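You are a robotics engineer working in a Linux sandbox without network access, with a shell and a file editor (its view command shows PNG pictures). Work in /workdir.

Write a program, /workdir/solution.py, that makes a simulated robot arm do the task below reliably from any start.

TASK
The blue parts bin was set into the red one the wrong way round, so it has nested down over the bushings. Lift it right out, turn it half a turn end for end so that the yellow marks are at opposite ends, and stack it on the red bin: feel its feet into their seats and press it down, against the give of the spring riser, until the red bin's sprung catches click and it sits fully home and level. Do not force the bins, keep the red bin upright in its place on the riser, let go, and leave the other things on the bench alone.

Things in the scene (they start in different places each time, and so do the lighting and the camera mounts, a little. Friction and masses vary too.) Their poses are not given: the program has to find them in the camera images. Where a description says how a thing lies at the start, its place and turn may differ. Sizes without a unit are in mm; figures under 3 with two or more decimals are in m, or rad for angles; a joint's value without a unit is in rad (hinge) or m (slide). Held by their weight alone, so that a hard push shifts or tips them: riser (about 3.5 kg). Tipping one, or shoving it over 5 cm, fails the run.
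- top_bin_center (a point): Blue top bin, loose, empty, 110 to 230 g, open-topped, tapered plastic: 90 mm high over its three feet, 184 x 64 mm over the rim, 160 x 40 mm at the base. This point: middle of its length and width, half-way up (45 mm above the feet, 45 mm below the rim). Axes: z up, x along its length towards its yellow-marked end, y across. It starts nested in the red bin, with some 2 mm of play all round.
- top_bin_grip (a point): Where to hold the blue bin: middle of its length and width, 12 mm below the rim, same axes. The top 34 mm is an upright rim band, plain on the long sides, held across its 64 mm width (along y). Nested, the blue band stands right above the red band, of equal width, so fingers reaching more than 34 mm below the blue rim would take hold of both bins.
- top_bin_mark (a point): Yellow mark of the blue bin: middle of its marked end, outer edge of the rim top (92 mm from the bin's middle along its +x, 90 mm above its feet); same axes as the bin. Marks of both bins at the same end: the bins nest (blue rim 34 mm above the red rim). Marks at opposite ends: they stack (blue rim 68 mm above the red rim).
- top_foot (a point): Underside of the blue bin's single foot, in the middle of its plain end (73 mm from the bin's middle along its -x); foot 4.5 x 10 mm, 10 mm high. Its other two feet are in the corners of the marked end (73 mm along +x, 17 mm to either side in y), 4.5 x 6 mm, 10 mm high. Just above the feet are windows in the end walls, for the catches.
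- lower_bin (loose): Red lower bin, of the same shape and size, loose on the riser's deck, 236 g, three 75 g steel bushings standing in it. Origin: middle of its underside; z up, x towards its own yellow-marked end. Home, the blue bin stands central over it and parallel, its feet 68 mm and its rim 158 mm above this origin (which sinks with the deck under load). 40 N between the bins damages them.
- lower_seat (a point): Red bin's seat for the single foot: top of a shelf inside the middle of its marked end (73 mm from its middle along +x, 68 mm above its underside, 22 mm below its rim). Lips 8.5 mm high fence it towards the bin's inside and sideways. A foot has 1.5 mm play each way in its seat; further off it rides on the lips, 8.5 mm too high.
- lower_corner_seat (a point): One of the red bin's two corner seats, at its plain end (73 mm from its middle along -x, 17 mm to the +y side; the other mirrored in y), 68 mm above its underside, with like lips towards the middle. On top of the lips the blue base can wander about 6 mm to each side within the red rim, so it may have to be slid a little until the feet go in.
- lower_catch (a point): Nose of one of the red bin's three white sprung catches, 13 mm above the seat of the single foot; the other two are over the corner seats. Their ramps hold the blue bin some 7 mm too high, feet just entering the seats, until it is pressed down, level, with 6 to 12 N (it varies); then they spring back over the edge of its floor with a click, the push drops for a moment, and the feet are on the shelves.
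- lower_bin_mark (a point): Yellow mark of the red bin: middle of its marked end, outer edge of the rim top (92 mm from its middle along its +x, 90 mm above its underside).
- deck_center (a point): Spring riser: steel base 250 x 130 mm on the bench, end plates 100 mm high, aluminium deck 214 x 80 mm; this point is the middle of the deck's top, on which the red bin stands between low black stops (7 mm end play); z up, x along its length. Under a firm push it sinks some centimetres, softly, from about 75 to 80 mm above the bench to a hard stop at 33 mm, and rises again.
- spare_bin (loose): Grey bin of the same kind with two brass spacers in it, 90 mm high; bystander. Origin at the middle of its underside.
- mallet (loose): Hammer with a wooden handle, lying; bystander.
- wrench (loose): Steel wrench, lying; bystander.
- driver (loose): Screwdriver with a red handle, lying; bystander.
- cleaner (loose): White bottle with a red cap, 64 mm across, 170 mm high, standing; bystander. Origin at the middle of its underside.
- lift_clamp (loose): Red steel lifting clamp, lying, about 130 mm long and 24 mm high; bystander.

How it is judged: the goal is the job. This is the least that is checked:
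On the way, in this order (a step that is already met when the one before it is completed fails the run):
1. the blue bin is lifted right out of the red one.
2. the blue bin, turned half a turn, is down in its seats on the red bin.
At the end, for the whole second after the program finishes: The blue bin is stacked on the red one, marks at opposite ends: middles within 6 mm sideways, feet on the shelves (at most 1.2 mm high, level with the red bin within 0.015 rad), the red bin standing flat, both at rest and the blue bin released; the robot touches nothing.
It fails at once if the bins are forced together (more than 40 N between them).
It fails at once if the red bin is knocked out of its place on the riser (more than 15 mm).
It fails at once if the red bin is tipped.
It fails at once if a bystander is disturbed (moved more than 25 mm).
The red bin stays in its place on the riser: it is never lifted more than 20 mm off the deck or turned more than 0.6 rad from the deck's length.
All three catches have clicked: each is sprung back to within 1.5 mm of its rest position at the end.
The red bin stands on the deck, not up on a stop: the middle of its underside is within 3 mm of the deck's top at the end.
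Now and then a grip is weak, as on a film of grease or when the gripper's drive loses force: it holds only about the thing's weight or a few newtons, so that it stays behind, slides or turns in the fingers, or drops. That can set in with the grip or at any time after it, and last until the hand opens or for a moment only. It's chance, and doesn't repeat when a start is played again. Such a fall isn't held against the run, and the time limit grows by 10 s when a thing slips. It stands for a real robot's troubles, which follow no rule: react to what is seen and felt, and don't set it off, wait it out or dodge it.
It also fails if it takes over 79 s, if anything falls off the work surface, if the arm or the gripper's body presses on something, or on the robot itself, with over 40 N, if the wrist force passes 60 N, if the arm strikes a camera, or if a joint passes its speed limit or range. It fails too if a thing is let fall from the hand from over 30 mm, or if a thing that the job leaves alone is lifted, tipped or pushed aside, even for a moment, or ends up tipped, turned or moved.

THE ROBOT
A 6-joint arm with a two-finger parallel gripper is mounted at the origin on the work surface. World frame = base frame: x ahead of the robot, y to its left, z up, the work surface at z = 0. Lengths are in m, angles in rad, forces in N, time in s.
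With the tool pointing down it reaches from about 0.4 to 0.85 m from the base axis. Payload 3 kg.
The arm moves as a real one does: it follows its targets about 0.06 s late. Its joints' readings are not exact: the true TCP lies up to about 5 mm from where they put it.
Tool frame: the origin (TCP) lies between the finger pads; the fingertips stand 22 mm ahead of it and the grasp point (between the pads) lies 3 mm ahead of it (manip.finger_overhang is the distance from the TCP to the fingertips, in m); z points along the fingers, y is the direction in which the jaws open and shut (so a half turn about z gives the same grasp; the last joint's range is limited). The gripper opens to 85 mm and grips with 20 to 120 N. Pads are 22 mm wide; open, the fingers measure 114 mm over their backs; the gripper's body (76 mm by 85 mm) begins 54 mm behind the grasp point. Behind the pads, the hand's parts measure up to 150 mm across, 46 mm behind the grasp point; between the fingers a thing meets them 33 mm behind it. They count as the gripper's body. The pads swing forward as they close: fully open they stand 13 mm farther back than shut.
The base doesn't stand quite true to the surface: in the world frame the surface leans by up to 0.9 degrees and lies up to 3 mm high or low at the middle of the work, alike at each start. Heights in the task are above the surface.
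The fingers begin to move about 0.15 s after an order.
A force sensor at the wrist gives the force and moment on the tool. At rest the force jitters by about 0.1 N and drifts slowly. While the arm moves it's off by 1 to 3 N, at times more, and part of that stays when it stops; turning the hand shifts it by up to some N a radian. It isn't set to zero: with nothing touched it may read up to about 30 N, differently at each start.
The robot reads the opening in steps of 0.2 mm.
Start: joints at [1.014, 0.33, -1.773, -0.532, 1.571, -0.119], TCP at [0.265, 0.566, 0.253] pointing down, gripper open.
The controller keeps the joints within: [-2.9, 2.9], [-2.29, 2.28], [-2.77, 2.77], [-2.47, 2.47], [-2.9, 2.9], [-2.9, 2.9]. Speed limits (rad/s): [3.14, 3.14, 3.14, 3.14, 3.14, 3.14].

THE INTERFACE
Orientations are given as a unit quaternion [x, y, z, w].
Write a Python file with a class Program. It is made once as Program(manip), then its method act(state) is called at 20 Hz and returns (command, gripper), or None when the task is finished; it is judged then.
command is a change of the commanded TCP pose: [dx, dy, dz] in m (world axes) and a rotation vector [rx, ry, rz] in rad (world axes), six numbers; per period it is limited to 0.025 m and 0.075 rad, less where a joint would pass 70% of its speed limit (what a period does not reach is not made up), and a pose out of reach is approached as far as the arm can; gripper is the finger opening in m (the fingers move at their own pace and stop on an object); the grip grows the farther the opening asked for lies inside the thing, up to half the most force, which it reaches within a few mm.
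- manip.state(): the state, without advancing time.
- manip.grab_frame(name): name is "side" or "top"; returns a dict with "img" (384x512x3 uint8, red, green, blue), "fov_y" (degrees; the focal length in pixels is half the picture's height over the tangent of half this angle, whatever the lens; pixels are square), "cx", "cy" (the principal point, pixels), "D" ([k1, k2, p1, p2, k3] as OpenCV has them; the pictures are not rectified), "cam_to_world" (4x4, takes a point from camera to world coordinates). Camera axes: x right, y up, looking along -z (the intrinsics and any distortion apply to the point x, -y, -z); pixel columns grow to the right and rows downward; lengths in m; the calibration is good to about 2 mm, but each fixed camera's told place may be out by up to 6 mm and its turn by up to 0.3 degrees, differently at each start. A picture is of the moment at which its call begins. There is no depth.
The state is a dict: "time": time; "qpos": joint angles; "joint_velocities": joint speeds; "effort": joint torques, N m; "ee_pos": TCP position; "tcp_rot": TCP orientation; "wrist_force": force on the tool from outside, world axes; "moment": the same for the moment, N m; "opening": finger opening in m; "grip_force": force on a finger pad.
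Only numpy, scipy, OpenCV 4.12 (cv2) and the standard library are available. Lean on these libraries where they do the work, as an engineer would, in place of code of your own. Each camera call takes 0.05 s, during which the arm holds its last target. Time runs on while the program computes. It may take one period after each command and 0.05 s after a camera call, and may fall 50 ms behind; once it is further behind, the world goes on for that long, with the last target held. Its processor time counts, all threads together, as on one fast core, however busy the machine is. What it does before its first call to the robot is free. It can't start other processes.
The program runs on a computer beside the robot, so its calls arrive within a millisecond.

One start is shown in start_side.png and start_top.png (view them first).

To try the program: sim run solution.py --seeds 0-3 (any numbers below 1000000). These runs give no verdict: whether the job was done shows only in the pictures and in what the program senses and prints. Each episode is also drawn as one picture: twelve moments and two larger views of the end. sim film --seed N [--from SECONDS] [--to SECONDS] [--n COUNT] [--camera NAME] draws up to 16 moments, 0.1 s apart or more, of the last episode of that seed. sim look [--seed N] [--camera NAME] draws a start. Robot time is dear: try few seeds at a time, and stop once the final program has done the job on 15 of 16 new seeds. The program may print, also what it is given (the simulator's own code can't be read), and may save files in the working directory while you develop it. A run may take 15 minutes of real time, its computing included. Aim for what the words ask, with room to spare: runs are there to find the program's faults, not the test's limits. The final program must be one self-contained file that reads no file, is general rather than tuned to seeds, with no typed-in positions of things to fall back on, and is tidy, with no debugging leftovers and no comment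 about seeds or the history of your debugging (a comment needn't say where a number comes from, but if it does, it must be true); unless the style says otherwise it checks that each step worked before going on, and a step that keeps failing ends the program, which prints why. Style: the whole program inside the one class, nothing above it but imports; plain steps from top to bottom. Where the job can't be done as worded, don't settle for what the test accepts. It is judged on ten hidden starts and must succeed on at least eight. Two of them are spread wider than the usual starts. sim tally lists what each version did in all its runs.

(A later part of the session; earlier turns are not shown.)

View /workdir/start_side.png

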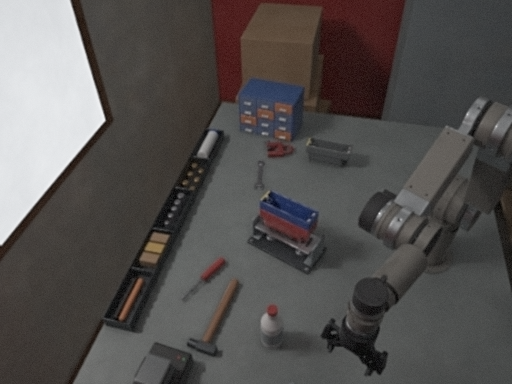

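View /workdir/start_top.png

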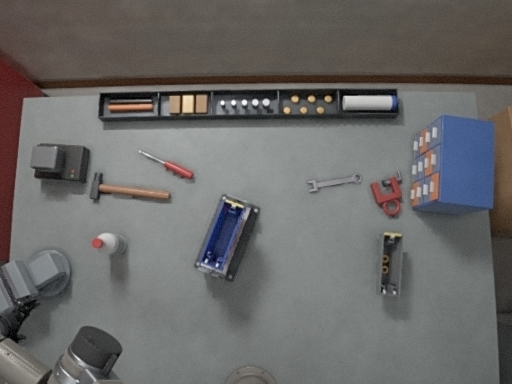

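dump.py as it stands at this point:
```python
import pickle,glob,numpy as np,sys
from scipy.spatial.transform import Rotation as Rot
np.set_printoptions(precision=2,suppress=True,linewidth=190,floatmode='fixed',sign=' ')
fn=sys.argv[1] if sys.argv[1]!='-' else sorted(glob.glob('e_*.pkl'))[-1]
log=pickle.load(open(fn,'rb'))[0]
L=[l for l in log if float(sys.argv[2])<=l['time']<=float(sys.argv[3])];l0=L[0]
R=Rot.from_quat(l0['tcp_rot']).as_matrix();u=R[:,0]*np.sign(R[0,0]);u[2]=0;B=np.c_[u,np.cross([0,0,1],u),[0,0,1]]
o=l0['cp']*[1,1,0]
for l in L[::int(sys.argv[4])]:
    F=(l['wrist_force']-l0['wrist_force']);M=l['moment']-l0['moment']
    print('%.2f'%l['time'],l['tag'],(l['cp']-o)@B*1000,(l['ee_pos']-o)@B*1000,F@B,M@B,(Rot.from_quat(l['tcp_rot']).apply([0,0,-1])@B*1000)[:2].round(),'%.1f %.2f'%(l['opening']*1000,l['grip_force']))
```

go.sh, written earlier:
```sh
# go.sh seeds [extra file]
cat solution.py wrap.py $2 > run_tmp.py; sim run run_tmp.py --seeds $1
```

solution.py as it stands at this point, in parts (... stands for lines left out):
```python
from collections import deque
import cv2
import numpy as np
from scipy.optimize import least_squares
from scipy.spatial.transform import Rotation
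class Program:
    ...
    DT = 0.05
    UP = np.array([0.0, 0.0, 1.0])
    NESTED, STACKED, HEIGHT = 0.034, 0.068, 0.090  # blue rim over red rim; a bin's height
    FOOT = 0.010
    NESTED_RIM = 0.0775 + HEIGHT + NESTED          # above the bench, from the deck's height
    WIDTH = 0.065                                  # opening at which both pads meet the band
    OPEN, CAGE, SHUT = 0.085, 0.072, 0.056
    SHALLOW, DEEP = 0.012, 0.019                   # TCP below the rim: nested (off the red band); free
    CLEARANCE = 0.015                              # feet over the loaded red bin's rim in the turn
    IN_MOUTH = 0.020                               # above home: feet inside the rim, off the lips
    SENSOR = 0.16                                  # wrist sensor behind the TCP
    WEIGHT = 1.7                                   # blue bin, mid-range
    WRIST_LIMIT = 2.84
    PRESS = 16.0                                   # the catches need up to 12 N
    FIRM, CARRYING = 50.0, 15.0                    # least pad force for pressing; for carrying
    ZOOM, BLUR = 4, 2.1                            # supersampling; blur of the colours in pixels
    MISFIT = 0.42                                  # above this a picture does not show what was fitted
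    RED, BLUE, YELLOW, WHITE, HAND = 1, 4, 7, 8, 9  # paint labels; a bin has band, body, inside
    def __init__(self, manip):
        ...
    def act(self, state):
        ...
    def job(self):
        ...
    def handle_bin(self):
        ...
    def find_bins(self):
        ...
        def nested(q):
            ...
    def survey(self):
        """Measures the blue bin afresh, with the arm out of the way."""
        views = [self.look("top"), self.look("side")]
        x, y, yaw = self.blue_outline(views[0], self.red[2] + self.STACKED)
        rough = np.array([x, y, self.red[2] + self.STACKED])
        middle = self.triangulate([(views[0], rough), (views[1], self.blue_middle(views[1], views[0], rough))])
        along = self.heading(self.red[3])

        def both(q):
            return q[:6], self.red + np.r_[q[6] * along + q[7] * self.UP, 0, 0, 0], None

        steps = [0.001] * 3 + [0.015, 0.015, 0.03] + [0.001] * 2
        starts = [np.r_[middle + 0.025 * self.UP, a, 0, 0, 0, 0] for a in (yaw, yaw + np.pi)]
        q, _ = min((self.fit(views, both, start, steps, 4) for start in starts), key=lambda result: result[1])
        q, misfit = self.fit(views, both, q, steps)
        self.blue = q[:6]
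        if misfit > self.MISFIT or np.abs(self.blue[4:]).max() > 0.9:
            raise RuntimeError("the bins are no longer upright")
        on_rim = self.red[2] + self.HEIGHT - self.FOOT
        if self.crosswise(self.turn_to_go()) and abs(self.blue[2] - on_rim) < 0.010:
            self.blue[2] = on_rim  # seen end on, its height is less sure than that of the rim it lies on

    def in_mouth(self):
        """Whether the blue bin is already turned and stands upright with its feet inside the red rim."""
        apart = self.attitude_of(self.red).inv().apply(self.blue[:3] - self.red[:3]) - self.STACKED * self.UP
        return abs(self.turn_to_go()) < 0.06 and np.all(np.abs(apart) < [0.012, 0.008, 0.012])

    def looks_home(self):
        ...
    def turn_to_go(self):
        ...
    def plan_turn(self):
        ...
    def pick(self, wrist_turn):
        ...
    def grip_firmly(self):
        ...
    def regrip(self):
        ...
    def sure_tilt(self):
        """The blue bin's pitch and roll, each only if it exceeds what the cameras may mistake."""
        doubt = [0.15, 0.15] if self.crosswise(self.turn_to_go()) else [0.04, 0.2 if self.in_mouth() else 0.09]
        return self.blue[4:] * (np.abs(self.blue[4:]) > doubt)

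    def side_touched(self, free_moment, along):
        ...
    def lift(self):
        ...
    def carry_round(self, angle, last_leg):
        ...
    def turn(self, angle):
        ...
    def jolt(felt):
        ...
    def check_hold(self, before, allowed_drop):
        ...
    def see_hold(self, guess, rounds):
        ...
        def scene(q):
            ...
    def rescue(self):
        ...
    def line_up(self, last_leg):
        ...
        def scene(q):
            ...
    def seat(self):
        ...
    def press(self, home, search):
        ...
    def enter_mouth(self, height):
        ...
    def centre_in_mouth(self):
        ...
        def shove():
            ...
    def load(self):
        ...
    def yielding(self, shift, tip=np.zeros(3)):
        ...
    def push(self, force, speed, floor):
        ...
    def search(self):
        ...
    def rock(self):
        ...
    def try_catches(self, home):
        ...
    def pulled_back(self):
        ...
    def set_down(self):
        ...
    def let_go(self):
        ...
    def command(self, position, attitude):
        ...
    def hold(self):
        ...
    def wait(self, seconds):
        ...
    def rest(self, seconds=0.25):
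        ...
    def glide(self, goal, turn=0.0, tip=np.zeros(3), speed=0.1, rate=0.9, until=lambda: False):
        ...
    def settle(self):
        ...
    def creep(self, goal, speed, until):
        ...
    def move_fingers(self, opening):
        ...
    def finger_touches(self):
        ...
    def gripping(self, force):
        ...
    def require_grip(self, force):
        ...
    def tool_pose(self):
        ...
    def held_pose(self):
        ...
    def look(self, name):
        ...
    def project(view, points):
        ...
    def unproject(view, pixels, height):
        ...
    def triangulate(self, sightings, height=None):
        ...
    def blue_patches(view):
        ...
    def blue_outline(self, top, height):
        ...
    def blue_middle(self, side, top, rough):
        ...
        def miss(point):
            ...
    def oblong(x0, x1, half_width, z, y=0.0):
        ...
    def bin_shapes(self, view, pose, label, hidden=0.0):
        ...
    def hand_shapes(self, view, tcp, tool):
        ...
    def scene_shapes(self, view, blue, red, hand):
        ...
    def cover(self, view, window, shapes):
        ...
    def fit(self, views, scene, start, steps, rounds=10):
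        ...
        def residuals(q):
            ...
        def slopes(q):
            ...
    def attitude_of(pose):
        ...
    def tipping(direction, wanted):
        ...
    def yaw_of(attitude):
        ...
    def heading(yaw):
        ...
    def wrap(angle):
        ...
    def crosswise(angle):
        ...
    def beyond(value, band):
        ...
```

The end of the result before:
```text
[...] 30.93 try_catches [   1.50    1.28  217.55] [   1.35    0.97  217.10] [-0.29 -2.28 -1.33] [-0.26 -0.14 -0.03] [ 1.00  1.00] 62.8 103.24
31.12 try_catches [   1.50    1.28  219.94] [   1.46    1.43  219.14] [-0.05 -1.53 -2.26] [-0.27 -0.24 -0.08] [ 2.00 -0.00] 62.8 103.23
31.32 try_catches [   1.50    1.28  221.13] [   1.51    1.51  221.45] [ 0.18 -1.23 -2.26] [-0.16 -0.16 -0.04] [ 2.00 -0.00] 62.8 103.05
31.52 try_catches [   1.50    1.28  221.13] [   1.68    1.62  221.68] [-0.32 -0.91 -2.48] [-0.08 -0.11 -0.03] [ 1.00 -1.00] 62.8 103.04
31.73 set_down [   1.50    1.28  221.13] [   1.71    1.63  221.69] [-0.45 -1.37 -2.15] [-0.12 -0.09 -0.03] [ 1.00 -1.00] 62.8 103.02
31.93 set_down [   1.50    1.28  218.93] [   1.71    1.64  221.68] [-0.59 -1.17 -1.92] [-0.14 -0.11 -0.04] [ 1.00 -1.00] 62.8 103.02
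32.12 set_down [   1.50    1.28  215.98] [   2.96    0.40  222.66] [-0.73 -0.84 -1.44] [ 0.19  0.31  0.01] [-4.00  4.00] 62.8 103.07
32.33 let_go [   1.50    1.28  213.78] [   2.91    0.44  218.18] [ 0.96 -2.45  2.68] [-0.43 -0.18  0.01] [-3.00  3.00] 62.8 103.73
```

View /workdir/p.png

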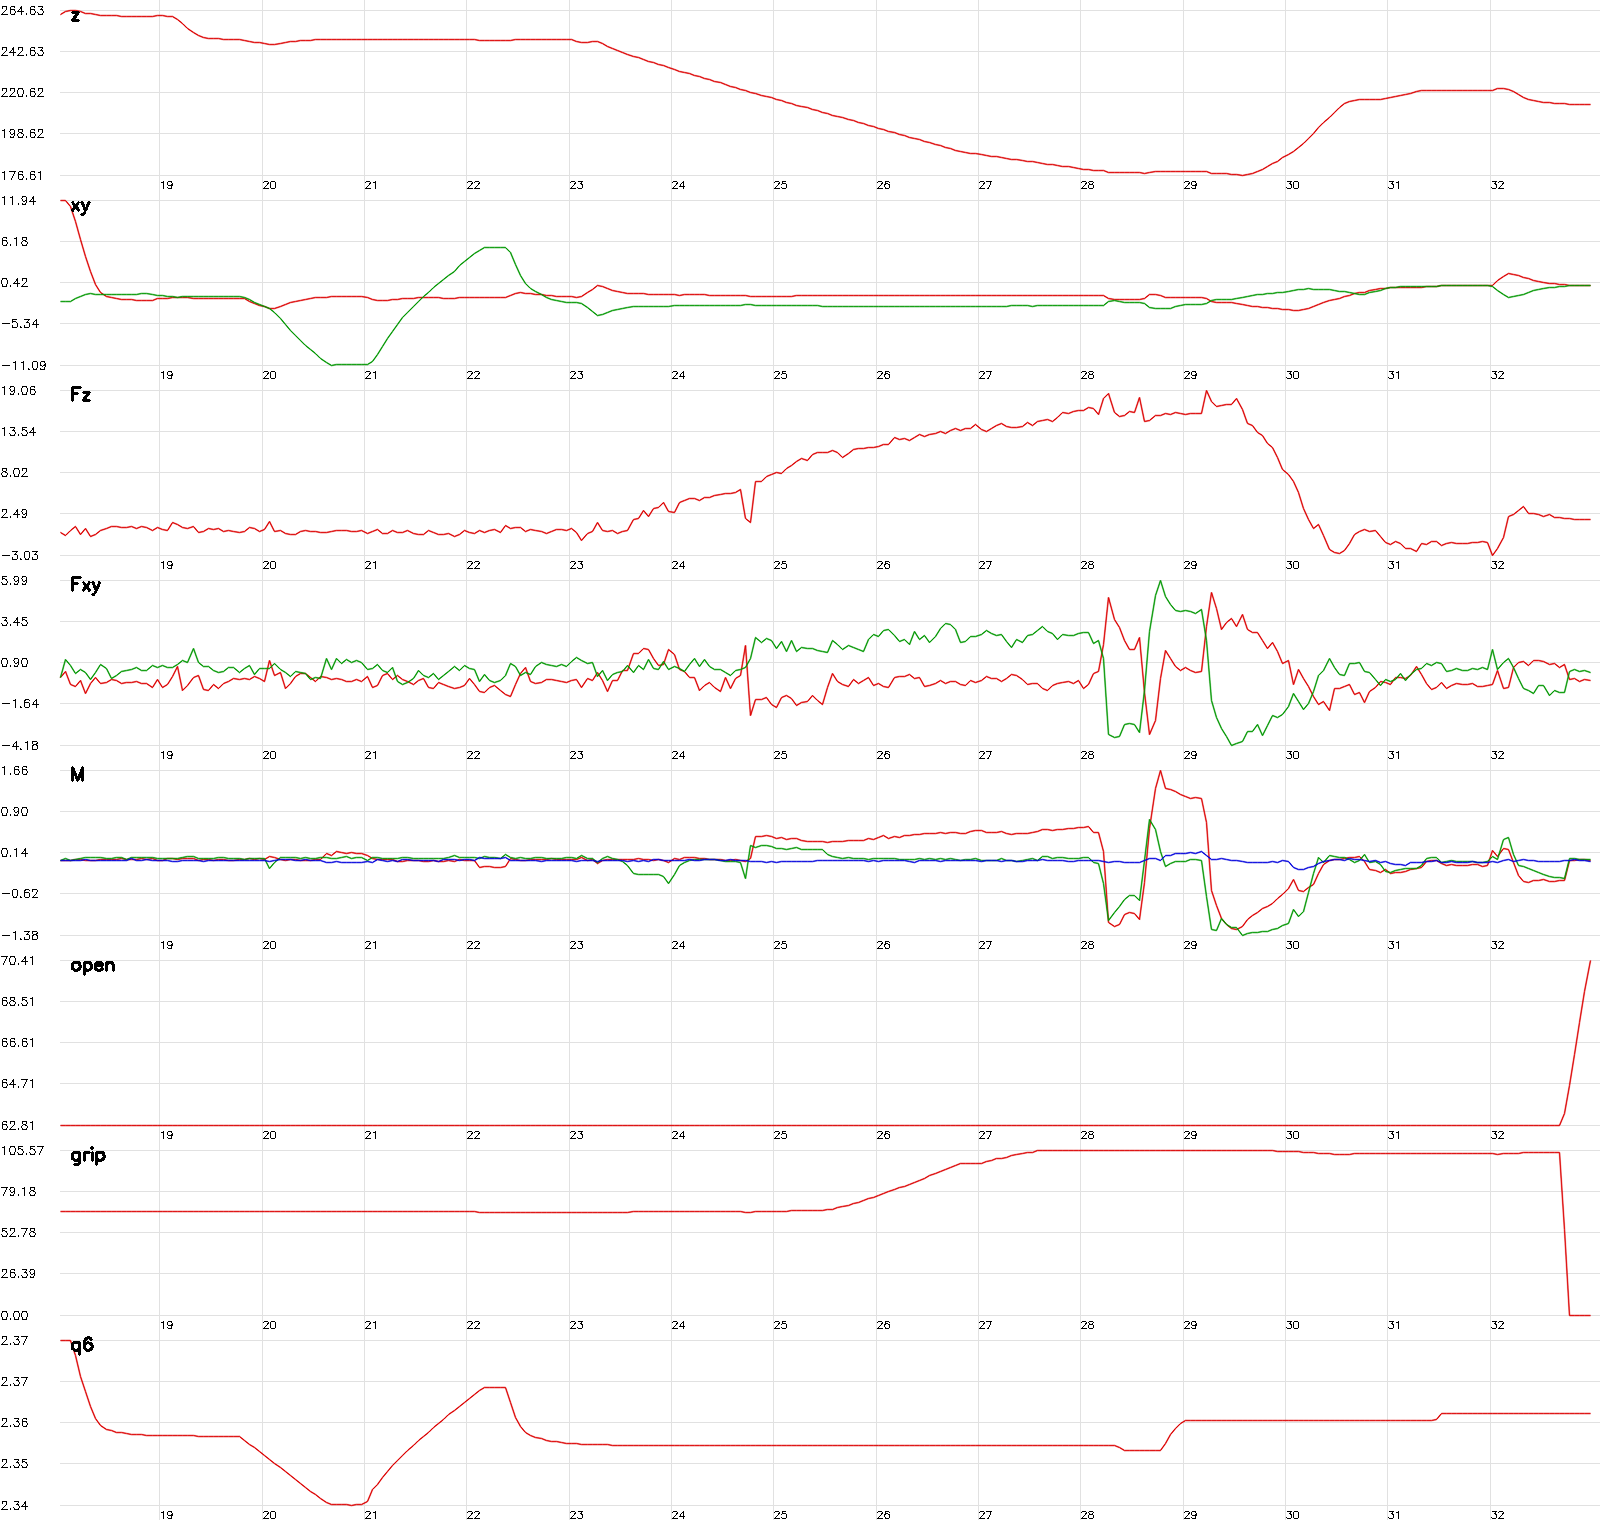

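```bash
cd /workdir && cat > sv.py <<'E'
import pickle,glob,sys,cv2,numpy as np
from solution import Program
np.set_printoptions(precision=1,suppress=True,linewidth=170)
P=Program(None)
for fn in sorted(glob.glob('e_*.pkl')):
    try: log,fr,fits=pickle.load(open(fn,'rb'))
    except Exception: continue
    for f in fits:
        if f[0]!='survey' or len(f[1])!=8: continue
        who,q,m,sc,k=f
        views=[]
        for i,n in((k-2,'top'),(k-1,'side')):
            v=dict(fr[i][1][n]);im=v['img'].astype(np.float32);v['colour']=im[...,[2,0]]-im[...,1:2];views.append(v)
        al=P.heading(sc[1][3]); red=sc[1]-np.r_[q[6]*al+q[7]*P.UP,0,0,0]
        def lev(p): return np.r_[p[:5],0],red+np.r_[p[5]*al+p[6]*P.UP,0,0,0],None
        p,m2=P.fit(views,lev,np.r_[q[:5],q[6:]],[.001]*3+[.015]*2+[.001]*2)
        B=np.c_[al,np.cross(P.UP,al),P.UP]
        print(fn[-11:-4],'togo %5.2f'%P.wrap(red[3]+np.pi-q[3]),'free',(q[:3]-red[:3])@B*1e3,'pitch %.3f roll %.3f m %.3f'%(q[4],q[5],m),'| level',(p[:3]-red[:3])@B*1e3,'pitch %.3f ratio %.3f'%(p[4],m2/m))
E
python3 sv.py
```

```text
4641692 togo -1.56 free [-0.8 -1.  80.8] pitch 0.011 roll -0.015 m 0.238 | level [-1.  -0.9 80.7] pitch 0.001 ratio 0.751
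4641692 togo -0.00 free [ 0.1 -0.  65.6] pitch 0.004 roll -0.063 m 0.152 | level [ 0.3  1.2 65.6] pitch 0.008 ratio 0.796
5089387 togo  3.14 free [ 0.1  0.6 33.2] pitch 0.007 roll 0.030 m 0.159 | level [-0.1  1.1 33.3] pitch 0.009 ratio 0.822
5314214 togo -0.00 free [ 1.5  2.2 67.2] pitch 0.020 roll 0.034 m 0.156 | level [ 1.4  1.2 66.7] pitch 0.026 ratio 0.808
5451278 togo -1.58 free [-2.3  1.4 79.1] pitch 0.018 roll 0.067 m 0.165 | level [-1.1  1.7 79.1] pitch 0.030 ratio 1.008
5451278 togo -0.00 free [-3.1 -0.8 67.7] pitch 0.007 roll -0.016 m 0.139 | level [-3.  -0.6 67.6] pitch 0.004 ratio 1.002
5452751 togo -1.57 free [-1.9 -2.4 77.8] pitch 0.011 roll 0.049 m 0.136 | level [-0.8 -2.  77.3] pitch 0.007 ratio 1.013
5452751 togo  0.00 free [-2.3 -0.3 67.5] pitch -0.004 roll -0.081 m 0.117 | level [-2.1  1.2 67. ] pitch -0.007 ratio 1.030
5453002 togo  1.56 free [-3.1  4.5 78.9] pitch -0.020 roll -0.042 m 0.200 | level [-2.1  4.1 78.2] pitch -0.027 ratio 1.008
5453002 togo -0.00 free [-2.9  0.7 67.2] pitch -0.015 roll -0.058 m 0.175 | level [-3.6  1.8 67. ] pitch -0.014 ratio 1.021
5483206 togo -1.58 free [-1.2 -0.1 79.5] pitch 0.067 roll 0.015 m 0.191 | level [-1.2  0.1 80.2] pitch 0.062 ratio 0.997
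5483206 togo  0.01 free [-6.1 -0.9 75.6] pitch -0.031 roll -0.031 m 0.175 | level [-6.  -0.7 75.3] pitch -0.033 ratio 0.997
5483206 togo  0.00 free [-5.9  1.6 74. ] pitch -0.050 roll -0.002 m 0.167 | level [-6.   1.7 73.7] pitch -0.047 ratio 0.991
5609708 togo  2.55 free [ 2.  -2.4 77.7] pitch -0.002 roll -0.022 m 0.125 | level [ 2.3 -2.8 77.6] pitch -0.003 ratio 1.008
5609708 togo  0.00 free [-1.7 -0.1 67.6] pitch -0.009 roll -0.040 m 0.125 | level [-1.4  0.5 67.7] pitch -0.006 ratio 1.014
5631751 togo -2.86 free [  81.3 -240.3  -84.3] pitch 0.364 roll 0.648 m 0.149 | level [  88.5 -225.3  -77.4] pitch 0.353 ratio 1.234
5744488 togo  0.00 free [  2.1 -44.8  52.6] pitch 0.034 roll -0.796 m 0.092 | level [  0.5 -32.6  42.9] pitch 0.092 ratio 2.005
5817122 togo -1.58 free [-1.6  0.2 80.7] pitch 0.062 roll 0.015 m 0.189 | level [-1.3  0.3 80.4] pitch 0.060 ratio 1.005
5817122 togo  0.00 free [-3.3  2.7 67.6] pitch -0.022 roll 0.018 m 0.171 | level [-3.3  2.3 67.6] pitch -0.022 ratio 0.998
5817122 togo  0.01 free [-2.4  2.9 68.4] pitch -0.018 roll -0.010 m 0.170 | level [-2.4  3.  67.7] pitch -0.021 ratio 1.004
5943179 togo -1.58 free [ 3.1  1.2 85.8] pitch 0.040 roll 0.044 m 0.173 | level [ 4.2  1.1 84. ] pitch 0.025 ratio 1.001
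5943179 togo  0.01 free [-3.6  0.1 67.3] pitch 0.006 roll 0.008 m 0.125 | level [-3.8 -0.  68.2] pitch 0.016 ratio 0.991
6006603 togo  1.58 free [-1.7  2.6 79.8] pitch -0.021 roll -0.009 m 0.190 | level [-1.3  2.4 78.9] pitch -0.031 ratio 0.996
6006603 togo  0.00 free [-2.9  1.5 67.7] pitch -0.002 roll -0.086 m 0.122 | level [-2.5  3.2 67.5] pitch -0.002 ratio 1.033
6013705 togo  1.53 free [ 1.  -1.4 80. ] pitch 0.011 roll 0.002 m 0.171 | level [ 1.  -1.4 80. ] pitch 0.011 ratio 0.998
6013705 togo  0.00 free [-1.6  3.4 68.2] pitch 0.006 roll -0.019 m 0.158 | level [-1.6  3.8 68. ] pitch 0.003 ratio 0.999
6053687 togo -1.56 free [ 0.7  3.8 81.7] pitch 0.030 roll -0.007 m 0.200 | level [ 0.7  3.9 80.8] pitch 0.029 ratio 1.001
6053687 togo -1.51 free [ 0.4 -1.2 80.8] pitch 0.042 roll 0.036 m 0.209 | level [ 1.1 -1.  80. ] pitch 0.035 ratio 0.998
6053687 togo -1.50 free [ 0.9 -0.3 80.4] pitch 0.031 roll 0.019 m 0.203 | level [ 1.2 -0.4 80.7] pitch 0.033 ratio 1.001
6239530 togo -1.56 free [ 0.8  3.7 80. ] pitch 0.033 roll -0.014 m 0.201 | level [ 0.6  3.8 82.3] pitch 0.040 ratio 1.000
6239530 togo -0.00 free [ 0.9  0.6 66.5] pitch -0.003 roll -0.022 m 0.140 | level [ 1.1  1.  66.6] pitch -0.003 ratio 1.004
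6313297 togo -1.61 free [ 3.4  2.  80. ] pitch 0.031 roll 0.011 m 0.183 | level [ 3.7  1.9 83.7] pitch 0.036 ratio 1.002
6313297 togo  0.00 free [-3.5  1.5 67.5] pitch 0.015 roll 0.063 m 0.128 | level [-3.6  0.7 68.5] pitch 0.020 ratio 0.987
6388471 togo  0.01 free [ 1.7 -2.1 68.7] pitch -0.009 roll -0.051 m 0.149 | level [ 1.8 -1.3 68.1] pitch -0.013 ratio 1.011
6402717 togo -0.00 free [-0.5  2.3 68.1] pitch 0.036 roll -0.055 m 0.189 | level [-0.6  3.1 66.9] pitch 0.025 ratio 1.000
6405095 togo -1.58 free [-2.1  0.4 80. ] pitch 0.041 roll 0.004 m 0.195 | level [-2.1  0.5 80. ] pitch 0.041 ratio 1.001
6405095 togo -0.00 free [-2.2 -6.2 69. ] pitch 0.001 roll -0.247 m 0.163 | level [-1.7 -1.  67.8] pitch 0.002 ratio 1.148
6405194 togo -1.57 free [-1.1 -0.4 80. ] pitch 0.029 roll 0.020 m 0.155 | level [-0.7 -0.4 78.7] pitch 0.034 ratio 0.999
6405194 togo -0.01 free [-2.9 -1.2 67.4] pitch -0.002 roll -0.069 m 0.174 | level [-2.5  0.  66.7] pitch -0.004 ratio 1.007
```

```bash
cd /workdir && python3 - <<'E'
s=open('solution.py').read()
s=s.replace("""            raise RuntimeError("the bins are no longer upright")
""","""            raise RuntimeError("the bins are no longer upright")
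        if self.in_mouth():  # so well centred it cannot lean much, but shading can mimic a lean
            q, _ = self.fit(views, lambda p: both(np.insert(p, 5, 0)), np.delete(q, 5), np.delete(steps, 5))
            self.blue = np.r_[q[:5], 0]
""")
s=s.replace("np.abs(apart) < [0.012, 0.008, 0.012])","np.abs(apart) < 0.012)")
s=s.replace("[0.04, 0.2 if self.in_mouth() else 0.09]","[0.04, 0.09]")
open('solution.py','w').write(s)
E
sh go.sh 104-107
```

```text
seed 104: ran (52.16 s, 1.46 s of it while the program computed)
  peaks (forces smoothed over 0.04 s; joint_speed as a share of its limit): {'wrist_N': 15.86, 'joint_speed': 0.41}
  printed:
      fit find_bins [ 527.6  -11.6 5944.1] 0.10
      picked: offset [-0.8 -2.2  0. ] q6 0.17 open 62.8
      hold -1/-2/24/14 -2/0/40/14 -1/0/56/15 3/2/16 5/4/14 5/5/16 6/3/17 4/1/17 5/3/17
      fit line_up [-3.3 -6.1 -0.4  4.4 -4.2] 0.16
      times pick 0.0 lift 7.7 turn 9.5 line_up 12.0 set_down 12.7 let_go 14.2
      fit survey [ 527.3   -7.3  250.  4376.    61.7   14.6   -2.     0.3] 0.18
      survey: along -1.9 across 2.7 dz 80.0 (vs rest 80.0) togo -1.572 pitch 0.062 roll 0.015
    Trouble: no firm grip, gripping again
      picked: offset [ 3.5 -3.7  0. ] q6 -1.39 open 63.2
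      hold -1/-1/18 -1/0/18 -1/-0/19 -3/-1/-76/19 -3/-1/-70/18 -1/-0/-65/16 -1/0/-46/15 -1/1/-23/15 -1/-0/-19/15
      fit line_up [ 1.1 -0.1 -0.1  6.1  5.4] 0.14
      wall True 6.1
      wall True -8.9
      pull F [ 0.4  0.2 -3.4] Mc(cNm) [-5.8 -2.5  0.2] tilt(mrad) [-4.4  1.6] moved [  1.   -2.2 -25.9]
      times pick 17.4 lift 30.0 turn 30.7 line_up 33.2 seat 33.8 centre_in_mouth 35.6 rock 42.6 try_catches 43.8 set_down 46.0 let_go 46.8
      fit survey [ 526.2  -10.9  235.7 2805.7   -8.   -45.4    1.8    1.9] 0.14
      fit survey [ 526.7  -10.4  235.1 2805.2  -12.2    2.4    1.1] 0.14
      survey: along -1.3 across -0.4 dz 67.3 (vs rest 67.3) togo -0.001 pitch -0.012 roll 0.000
    Done: the blue bin is stacked and latched.
seed 105: ran (50.21 s, 1.46 s of it while the program computed)
  peaks (forces smoothed over 0.04 s; joint_speed as a share of its limit): {'wrist_N': 16.16, 'joint_speed': 0.41}
  printed:
      fit find_bins [583.   42.6  10.8] 0.07
      picked: offset [ 0.1 -7.3  0. ] q6 -0.07 open 62.8
      hold 0/-5/-57/17 -0/0/-31/16 -2/0/21/16 -3/1/81/17 1/1/20 4/-3/20 2/2/20 -1/4/19 -3/6/18
      fit line_up [ 4.6 -4.7  1.4  1.4 -0.2] 0.17
      times pick 0.0 lift 7.0 turn 8.8 line_up 11.4 set_down 12.0 let_go 13.5
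      fit survey [ 587.8   56.4  249.8 4733.2   43.4   32.5   -0.7   -1. ] 0.16
      survey: along -1.3 across 8.0 dz 80.0 (vs rest 80.0) togo -1.581 pitch 0.043 roll 0.033
    Trouble: no firm grip, gripping again
      picked: offset [-3.  -7.4  0. ] q6 -1.63 open 63.2
      hold 1/0/18 2/-0/18 -0/-4/18 -2/-7/19 -6/-5/-113/17 -6/-8/-85/16 -3/-7/-25/14 -2/-9/18/17 -1/-9/24/16
      fit line_up [ 1.5 -9.1 -0.5  3.  -4.7] 0.15
      wall True 7.3
      wall True -8.2
      pull F [ 0.  -0.2 -1.8] Mc(cNm) [ 1.9 -7.1 -1.2] tilt(mrad) [-4.6  0.4] moved [  0.5  -1.  -22.8]
      times pick 16.8 lift 28.3 turn 29.1 line_up 31.6 seat 32.2 centre_in_mouth 33.4 rock 40.7 try_catches 41.9 set_down 44.0 let_go 44.7
      fit survey [ 587.6   48.5  237.3 3151.6   -2.9  -32.9    1.8   -0.3] 0.12
      fit survey [ 587.6   49.   236.8 3153.2    1.3    2.1   -0.9] 0.12
      survey: along -1.1 across 0.5 dz 67.7 (vs rest 67.7) togo -0.001 pitch 0.001 roll 0.000
    Done: the blue bin is stacked and latched.
seed 106: ran (50.63 s, 1.48 s of it while the program computed)
  peaks (forces smoothed over 0.04 s; joint_speed as a share of its limit): {'wrist_N': 16.51, 'joint_speed': 0.52}
  printed:
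      fit find_bins [ 548.3  -82.5 6235.5] 0.08
      picked: offset [-0.  -0.3  0. ] q6 -0.24 open 63.0
      hold -0/-1/19/12 1/-0/-3/12 1/0/-16/11 2/1/-28/12 1/1/-36/13 -2/2/-53/12 -5/7/14 -5/6/15 -4/6/15
      fit line_up [ 4.3 -4.3 -0.4  2.4  5.7] 0.15
      times pick 0.0 lift 7.6 turn 9.4 line_up 11.9 set_down 12.6 let_go 14.2
      fit survey [ 547.5  -85.4  244.5 1531.6  -25.5    1.     0.3   -0.6] 0.17
      survey: along 1.4 across -1.5 dz 80.0 (vs rest 80.0) togo 1.564 pitch -0.025 roll 0.001
      picked: offset [-4.8 -0.2  0. ] q6 1.32 open 63.2
      hold 0/-2/15 -1/0/15 -0/-1/16 0/-0/15 2/0/14 1/-1/14 2/0/36/13 3/1/24/13 2/1/3/12
      fit line_up [-2.   1.4  0.8  2.1 -2.4] 0.12
      wall True -6.5
      wall True 8.9
      pull F [ 0.1 -0.3 -2.2] Mc(cNm) [-1.5 -5.1 -0.1] tilt(mrad) [-7.3  0.3] moved [ -1.7   2.8 -28.9]
      times pick 17.5 lift 27.5 turn 28.2 line_up 30.7 seat 31.3 centre_in_mouth 33.8 rock 41.2 try_catches 42.4 set_down 44.5 let_go 45.3
      fit survey [ 545.5  -81.9  233.8 3097.7   -1.5  -13.1    1.    -2.7] 0.12
      fit survey [ 545.5  -81.9  233.8 3097.7   -1.5    1.    -2.7] 0.12
      survey: along -1.5 across 1.9 dz 66.7 (vs rest 66.7) togo -0.002 pitch -0.002 roll 0.000
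    Done: the blue bin is stacked and latched.
seed 107: ran (49.76 s, 1.31 s of it while the program computed)
  peaks (forces smoothed over 0.04 s; joint_speed as a share of its limit): {'wrist_N': 16.06, 'joint_speed': 0.41}
  printed:
      fit find_bins [ 611.     8.5 6028. ] 0.09
      picked: offset [-0.2 -0.8  0. ] q6 0.13 open 63.0
      hold -2/-3/6/16 -3/1/26/16 -3/-1/42/17 0/-2/18 2/-3/17 0/-3/20 -2/1/19 -4/1/18 -5/-0/17
      fit line_up [4.9 2.5 2.3 1.  0.6] 0.17
      times pick 0.0 lift 7.4 turn 9.2 line_up 11.7 set_down 12.3 let_go 13.9
      fit survey [ 613.5    1.4  245.1 4468.4   74.    -9.7   -3.1   -1.6] 0.17
      survey: along -1.3 across 0.4 dz 80.0 (vs rest 80.0) togo -1.580 pitch 0.074 roll -0.010
      picked: offset [-2.8 -0.1  0. ] q6 -1.45 open 63.2
      hold -2/-1/18 -1/-1/17 -1/-1/18 -4/-2/-51/21 -4/-1/-52/19 -4/-0/-39/16 -2/0/-28/15 -2/0/-9/15 -3/1/14/16
      fit line_up [ 3.3 -1.5  1.5  1.   2.2] 0.16
      wall True -9.5
      wall True 6.3
      pull F [-0.  -0.4 -1.9] Mc(cNm) [-4.1 -9.6 -1.8] tilt(mrad) [-3.   0.8] moved [ -0.5  -0.9 -28.6]
      times pick 17.2 lift 26.9 turn 27.6 line_up 30.1 seat 30.6 centre_in_mouth 32.9 rock 40.4 try_catches 41.5 set_down 43.5 let_go 44.2
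      fit survey [ 614.1    1.4  233.9 2888.9  -11.    37.9    0.8   -4.4] 0.13
      fit survey [ 613.6    0.9  234.3 2889.6   -7.1    0.6   -4.5] 0.13
      survey: along -2.6 across 0.0 dz 68.4 (vs rest 68.4) togo -0.001 pitch -0.007 roll 0.000
    Done: the blue bin is stacked and latched.
seed 104 drawn, picture: /workdir/pics/film_33_104.png
seed 105 drawn, picture: /workdir/pics/film_33_105.png
seed 106 drawn, picture: /workdir/pics/film_33_106.png
seed 107 drawn, picture: /workdir/pics/film_33_107.png
4 run
```

```bash
cd /workdir && (cat slip.py; echo "LOOSE=.0645;HIDE=False;TRIG=lambda s:s.tag=='centre_in_mouth' and s.load()[0][2]>4.5") > x.py; sh go.sh 100 x.py;  (cat slip.py; echo "LOOSE=.0645;HIDE=True;TRIG=lambda s:s.tag=='centre_in_mouth'") > x.py; sh go.sh 100 x.py
```

```text
seed 100: ran (47.6 s, 1.45 s of it while the program computed)
  peaks (forces smoothed over 0.04 s; joint_speed as a share of its limit): {'wrist_N': 16.35, 'joint_speed': 0.41}
  printed:
      fit find_bins [ 550.7   64.8 5891.6] 0.10
      picked: offset [-0.1 -0.2  0. ] q6 0.37 open 63.0
      hold 1/-2/31/17 2/-1/11/18 2/-0/1/19 1/1/-11/20 0/1/-13/19 -1/1/-35/16 -0/3/-48/15 -2/2/-49/17 -3/4/18 -7/6/21 -9/3/24 -6/4/22 -5/5/23 -5/4/22 -5/4/0/20 -4/2/-21/19
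      fit line_up [ 4.1  1.3 -1.4  6.5 10.5] 0.15
      wall True 1.5
      wall True 1.7
      wall True 1.0
      wall True -6.2
      >>> emulated slip at 20.0167 centre_in_mouth
    Trouble: the grip gave way
    Trouble: the blue bin has left the fingers
      times pick 0.0 lift 7.1 turn 8.9 line_up 13.9 seat 14.4 centre_in_mouth 16.2 regrip 20.2 set_down 20.2 let_go 20.2
      fit survey [ 550.    56.1  240.2 2741.7    6.1  -47.8    0.4   -1.8] 0.14
      fit survey [ 550.4   56.6  239.8 2744.1   11.3    0.5   -1.8] 0.14
      survey: along 1.4 across -0.8 dz 74.2 (vs rest 74.2) togo 0.002 pitch 0.011 roll 0.000
      picked: offset [-0. -0.  0.] q6 -2.78 open 63.4
      pull F [-0.3  0.1 -2.5] Mc(cNm) [ -9.2 -13.9  -5.8] tilt(mrad) [-19.8   8.3] moved [-0.9  0.4  2.5]
      times pick 23.7 seat 30.4 search 30.7 rock 37.6 try_catches 38.8 set_down 41.2 let_go 42.1
      fit survey [ 549.5   57.1  234.2 2744.7   -7.4  -55.9    0.3   -0.8] 0.15
      fit survey [ 550.    58.   233.9 2748.1   -4.3    0.8   -1.4] 0.15
      survey: along 0.5 across 0.3 dz 68.2 (vs rest 68.2) togo -0.002 pitch -0.004 roll 0.000
    Done: the blue bin is stacked and latched.
seed 100 drawn, picture: /workdir/pics/film_34_100.png
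1 run
seed 100: ran (52.27 s, 1.52 s of it while the program computed)
  peaks (forces smoothed over 0.04 s; joint_speed as a share of its limit): {'wrist_N': 15.46, 'joint_speed': 0.41}
  printed:
      fit find_bins [ 550.7   64.8 5891.6] 0.10
      picked: offset [-0.1 -0.2  0. ] q6 0.37 open 63.0
      hold 1/-2/31/17 2/-1/11/18 2/-0/1/19 1/1/-11/20 0/1/-13/19 -1/1/-35/16 -0/3/-48/15 -2/2/-49/17 -3/4/18 -7/6/21 -9/3/24 -5/4/22 -5/5/23 -5/4/22 -5/2/-17/20 -4/1/-19/18
      fit line_up [ 4.   1.6 -1.3  6.2  9.8] 0.15
      >>> emulated slip at 16.2333 centre_in_mouth
      wall True 1.5
      wall True 1.0
      wall True 5.1
      wall True 1.0
      pull F [ 0.4 -0.2  1.5] Mc(cNm) [4.5 9.2 0.3] tilt(mrad) [-5.   2.1] moved [  0.7   1.  -25.1]
    Trouble: the catches have not all clicked
      fit line_up [  0.3 -27.1  -1.9  -0.1   8.3] 0.14
    Trouble: the blue bin slipped in the fingers
      times pick 0.0 lift 7.1 turn 8.9 line_up 13.9 seat 14.4 centre_in_mouth 16.2 rock 23.8 try_catches 25.0 line_up 29.3 set_down 29.5 let_go 30.3
      fit survey [ 550.2   57.   233.5 2740.9   -9.3  -37.4   -2.2   -0.6] 0.15
      fit survey [ 550.4   57.5  233.3 2742.2   -8.8   -1.9   -1.1] 0.15
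      survey: along 1.1 across 0.1 dz 67.6 (vs rest 67.6) togo 0.004 pitch -0.009 roll 0.000
      picked: offset [-0.1 -0.2  0. ] q6 -2.77 open 63.4
      pull F [-0.5 -0.5 -1.8] Mc(cNm) [ -0.1 -15.4   3.3] tilt(mrad) [-3.5  1.4] moved [ 1.1 -0.9  7. ]
      times pick 33.4 seat 40.1 rock 42.9 try_catches 44.1 set_down 46.1 let_go 46.8
      fit survey [ 551.3   55.9  234.6 2742.1   -7.6  -39.8   -0.4   -0.1] 0.15
      fit survey [ 551.6   56.5  234.2 2743.7  -10.    -0.2   -0.3] 0.15
      survey: along 2.6 across -0.4 dz 68.5 (vs rest 68.5) togo 0.002 pitch -0.010 roll 0.000
    Done: the blue bin is stacked and latched.
seed 100 drawn, picture: /workdir/pics/film_35_100.png
1 run
```

```bash
cd /workdir && python3 dump.py e_1799216388471.pkl 14.9 21 2
```

```text
14.92 seat [   0.00    0.00  259.06] [  0.03  -0.55 259.30] [ 0.00  0.00  0.00] [ 0.00  0.00  0.00] [ 3.00  1.00] 63.0 65.67
15.02 seat [   0.00    0.00  258.87] [ -0.06  -0.59 259.19] [-0.16 -0.10 -0.10] [-0.01 -0.01 -0.00] [ 3.00  1.00] 63.0 65.67
15.12 seat [   0.00    0.00  257.39] [  0.09  -0.53 259.32] [ 0.05  0.05 -0.14] [-0.00 -0.01 -0.00] [ 2.00  1.00] 63.0 65.66
15.22 seat [   0.00    0.00  254.65] [  0.17  -0.24 259.33] [ 0.16 -0.34 -0.34] [-0.00  0.00 -0.01] [-1.00 -1.00] 63.0 65.66
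15.32 seat [   0.00    0.00  251.08] [  0.35  -0.17 258.78] [ 0.53 -0.12  0.48] [-0.01  0.00 -0.02] [-5.00 -3.00] 63.0 65.66
15.42 seat [   0.00    0.00  247.21] [  0.31  -0.19 254.58] [ 0.22  0.86  0.66] [-0.01  0.01  0.01] [-3.00 -3.00] 63.0 65.66
15.52 seat [   0.00    0.00  243.63] [  0.24  -0.21 249.57] [ 0.62 -0.00 -0.23] [-0.00  0.00 -0.01] [-2.00 -2.00] 63.0 65.66
15.62 seat [   0.00    0.00  240.90] [ -0.02   0.21 245.19] [ 0.90  0.39 -0.08] [ 0.01 -0.01  0.00] [-0.00 -1.00] 63.0 65.67
15.72 seat [   0.00    0.00  239.41] [ -0.16   0.44 241.98] [ 0.27  0.34  0.11] [ 0.00  0.00 -0.00] [ 1.00 -1.00] 63.0 65.67
15.82 seat [   0.00    0.00  239.22] [ -0.17   0.47 240.23] [ 0.52  0.05 -0.27] [-0.00 -0.01 -0.00] [ 1.00 -1.00] 63.0 65.67
15.92 seat [   0.00    0.00  239.22] [ -0.16   0.48 239.89] [ 0.53  0.39  0.24] [ 0.00 -0.02 -0.00] [ 1.00 -1.00] 63.0 65.67
16.02 seat [   0.00    0.00  239.22] [ -0.16   0.48 239.86] [ 0.61  0.55  0.08] [ 0.01 -0.01 -0.01] [ 1.00 -1.00] 63.0 65.66
16.12 centre_in_mouth [   0.00    0.53  239.22] [ -0.16   0.47 239.84] [ 0.43  0.33  0.13] [ 0.01  0.00  0.00] [ 1.00 -1.00] 63.0 65.66
16.22 centre_in_mouth [   0.00    1.60  239.22] [ -0.26   0.61 239.48] [ 0.72  0.10  0.08] [-0.01 -0.00 -0.02] [ 2.00 -1.00] 63.0 65.66
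16.32 centre_in_mouth [   0.00    1.58  239.22] [ -0.82   1.54 238.77] [ 1.85 -0.21  0.91] [-0.09 -0.26  0.02] [ 3.00 -0.00] 63.0 65.63
16.42 centre_in_mouth [   0.00    0.48  239.22] [ -0.99   1.83 238.54] [ 1.52  0.12  0.71] [-0.04 -0.21 -0.00] [ 3.00  0.00] 63.0 65.65
16.52 centre_in_mouth [ -0.00  -0.61 239.22] [ -1.00   1.83 238.54] [ 1.43  0.20  0.83] [-0.03 -0.21 -0.00] [ 3.00  0.00] 63.0 65.65
16.62 centre_in_mouth [ -0.00  -1.71 239.22] [ -1.00   1.83 238.54] [ 1.42  0.21  0.68] [-0.04 -0.22 -0.00] [ 3.00  0.00] 63.0 65.65
16.72 centre_in_mouth [ -0.00  -1.73 239.22] [ -0.96   1.76 238.54] [ 0.94  1.09  0.68] [ 0.11 -0.14 -0.03] [ 4.00  0.00] 63.0 65.65
16.82 centre_in_mouth [ -0.00  -0.65 239.22] [ -0.93   0.97 238.10] [ 1.23  0.43  0.91] [ 0.07 -0.19 -0.04] [ 4.00  0.00] 63.0 65.67
16.92 centre_in_mouth [   0.00    0.42  239.22] [ -0.93   0.97 238.09] [ 1.26  0.72  1.00] [ 0.09 -0.19 -0.03] [ 4.00  0.00] 63.0 65.67
17.02 centre_in_mouth [   0.00    1.50  239.22] [ -0.93   0.97 238.09] [ 1.46  0.45  0.94] [ 0.06 -0.18 -0.04] [ 4.00  0.00] 63.0 65.67
17.12 centre_in_mouth [   0.00    2.57  239.22] [ -0.93   0.97 238.09] [ 1.21  0.63  1.03] [ 0.08 -0.18 -0.03] [ 4.00  0.00] 63.0 65.67
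17.22 centre_in_mouth [   0.00    3.65  239.22] [ -0.93   0.96 238.09] [ 1.38  0.18  0.85] [-0.04 -0.18  0.02] [ 4.00  0.00] 63.0 65.67
17.32 centre_in_mouth [   0.00    2.55  239.22] [ -0.41   1.17 238.79] [ 0.80  0.20  0.19] [ 0.00 -0.01 -0.01] [ 3.00 -0.00] 63.0 65.70
17.42 centre_in_mouth [   0.00    1.46  239.22] [ -0.21   1.25 239.05] [ 0.41  0.39  0.15] [-0.01 -0.02 -0.01] [ 3.00 -0.00] 63.0 65.71
17.52 centre_in_mouth [   0.00    0.37  239.22] [ -0.21   1.25 239.05] [ 0.32  0.41  0.06] [ 0.00 -0.01 -0.01] [ 3.00 -0.00] 63.0 65.71
17.62 centre_in_mouth [ -0.00  -0.72 239.22] [ -0.20   1.25 239.05] [ 0.40  0.40  0.07] [-0.00  0.00 -0.00] [ 3.00 -0.00] 63.0 65.71
17.72 centre_in_mouth [ -0.00  -1.81 239.22] [ -0.17   1.26 239.65] [ 0.82  0.32  1.04] [ 0.01 -0.00  0.00] [ 1.00 -1.00] 63.0 65.70
17.82 centre_in_mouth [ -0.00  -2.90 239.22] [   0.10    0.93  240.83] [ 0.60  0.69  0.53] [ 0.00 -0.00 -0.02] [-1.00 -1.00] 63.0 65.70
17.92 centre_in_mouth [ -0.00  -3.99 239.22] [  0.94  -0.46 241.84] [ 0.33  0.33  0.04] [ 0.00  0.02 -0.01] [-2.00 -2.00] 63.0 65.69
18.02 centre_in_mouth [ -0.00  -5.09 239.22] [  0.62  -2.35 241.18] [-0.16  0.78  0.31] [ 0.01 -0.00 -0.01] [-1.00 -2.00] 63.0 65.69
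18.12 centre_in_mouth [ -0.01  -6.18 239.22] [  0.23  -4.07 240.46] [ 0.39  0.23  0.29] [ 0.00  0.00  0.01] [ 1.00 -1.00] 63.0 65.69
18.22 centre_in_mouth [ -0.01  -7.27 239.22] [ -0.02  -5.54 240.02] [ 0.36  0.19 -0.33] [-0.00 -0.00 -0.00] [ 2.00 -1.00] 63.0 65.69
18.32 centre_in_mouth [ -0.01  -6.20 239.22] [  0.13  -6.57 240.14] [ 0.35 -0.03 -0.18] [ 0.10  0.02 -0.03] [ 1.00 -1.00] 63.0 65.73
18.42 centre_in_mouth [ -0.00  -3.63 239.22] [  0.13  -6.59 240.14] [ 0.18  0.65 -0.05] [ 0.11  0.02 -0.04] [ 1.00 -1.00] 63.0 65.73
18.52 centre_in_mouth [ -0.00  -1.06 239.22] [  0.13  -6.58 240.14] [ 0.32  0.17 -0.05] [ 0.08 -0.01 -0.04] [ 1.00 -1.00] 63.0 65.73
18.62 centre_in_mouth [   0.00    0.00  239.22] [ -0.25  -4.88 240.35] [ 0.00 -0.21  0.31] [-0.01  0.00  0.01] [-0.00  0.00] 63.0 65.74
18.72 centre_in_mouth [   0.00    0.00  239.22] [  0.11  -2.58 240.65] [ 0.13  0.43  0.13] [ 0.03  0.00 -0.00] [-1.00 -0.00] 63.0 65.74
18.82 centre_in_mouth [   0.00    0.00  239.22] [  0.21  -1.45 240.49] [ 0.05  0.10  0.17] [-0.00  0.01 -0.02] [-1.00 -0.00] 63.0 65.74
18.92 centre_in_mouth [   0.00    0.00  239.22] [  0.23  -0.72 240.34] [ 0.11 -0.16 -0.18] [-0.01  0.00 -0.03] [-1.00 -0.00] 63.0 65.74
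19.02 centre_in_mouth [   0.00    0.00  237.62] [  0.19  -0.29 240.08] [ 0.27 -0.04  0.29] [-0.01  0.01 -0.03] [-0.00 -0.00] 63.0 65.74
19.12 centre_in_mouth [   0.00    0.00  236.02] [ -0.02  -0.12 238.40] [-0.38 -0.09 -0.14] [-0.03  0.04 -0.00] [ 2.00  1.00] 63.0 65.75
19.22 centre_in_mouth [   0.00    0.00  234.42] [   1.15    0.44  238.21] [ 0.30  0.28 -0.62] [ 0.00 -0.00 -0.00] [-1.00 -0.00] 63.0 65.74
19.32 centre_in_mouth [  0.00  -0.00 232.82] [   2.11    0.86  237.81] [ 0.48 -0.00  0.14] [ 0.02 -0.01  0.01] [-4.00 -1.00] 63.0 65.73
19.42 centre_in_mouth [  0.02  -0.00 231.22] [   1.40    0.61  235.22] [ 0.73  0.16 -0.25] [ 0.00 -0.01 -0.01] [-2.00 -1.00] 63.0 65.74
19.52 centre_in_mouth [  0.04  -0.00 229.62] [   0.87    0.40  232.87] [ 0.31 -0.33  0.53] [ 0.01 -0.09 -0.01] [-1.00 -0.00] 63.0 65.70
19.62 centre_in_mouth [   0.17    0.03  228.02] [   0.82    0.38  231.21] [ 1.84  0.35  2.05] [ 0.01 -0.25 -0.01] [-1.00 -0.00] 63.0 65.65
19.72 centre_in_mouth [   0.21    0.04  226.42] [   0.66    0.32  229.30] [ 1.38  0.58  3.09] [ 0.03 -0.19 -0.01] [ 1.00  0.00] 63.0 65.73
19.82 centre_in_mouth [   0.26    0.05  224.82] [   0.55    0.28  227.49] [ 1.05  0.12  3.97] [ 0.04 -0.15 -0.03] [ 1.00  1.00] 63.0 65.81
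19.92 centre_in_mouth [   0.27    0.06  223.22] [   0.48    0.25  225.74] [ 0.70  0.18  4.61] [ 0.04 -0.08 -0.02] [ 2.00  1.00] 63.0 65.88
20.02 centre_in_mouth [   0.29    0.06  221.62] [   0.42    0.23  224.04] [ 0.72  0.50  4.79] [ 0.03 -0.07 -0.01] [ 2.00  1.00] 63.0 65.91
20.12 centre_in_mouth [   0.29    0.06  220.02] [   0.38    0.21  222.36] [ 0.03  0.71  4.65] [ 0.02 -0.06 -0.00] [ 2.00  1.00] 63.0 65.93
20.22 centre_in_mouth [   0.29    0.06  218.42] [   0.35    0.20  220.72] [ 0.29  0.04  4.51] [-0.00 -0.07 -0.02] [ 2.00  1.00] 63.0 65.96
20.32 centre_in_mouth [   0.29    0.06  216.82] [   0.34    0.20  219.09] [ 0.44 -0.15  4.76] [ 0.01 -0.07 -0.01] [ 2.00  1.00] 63.0 65.99
20.42 centre_in_mouth [   0.33    0.06  215.22] [   0.04    0.08  217.01] [ 0.99  0.41 -3.06] [-0.00 -0.33 -0.01] [ 4.00  2.00] 63.0 66.22
20.52 centre_in_mouth [   0.18    0.02  213.62] [   0.27    0.17  215.78] [-2.33 -0.72  5.93] [-0.26  0.25 -0.01] [ 3.00  1.00] 63.0 66.96
20.62 centre_in_mouth [  0.14  -0.00 212.02] [   0.21    0.23  214.31] [-1.05 -1.62  6.31] [-0.57  0.13  0.01] [ 2.00  1.00] 63.0 67.15
20.72 centre_in_mouth [  0.11  -0.04 210.42] [   0.21    0.22  212.79] [-1.17 -1.78  7.62] [-0.57  0.13 -0.01] [ 2.00  1.00] 63.0 67.22
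20.82 centre_in_mouth [  0.09  -0.07 208.82] [   0.21    0.22  211.27] [-0.62 -1.57  7.35] [-0.60  0.14 -0.01] [ 2.00  0.00] 63.0 67.28
20.92 centre_in_mouth [  0.06  -0.13 207.22] [   0.22    0.23  209.74] [-1.57 -1.50  7.83] [-0.60  0.21 -0.01] [ 2.00  0.00] 63.0 67.36
```

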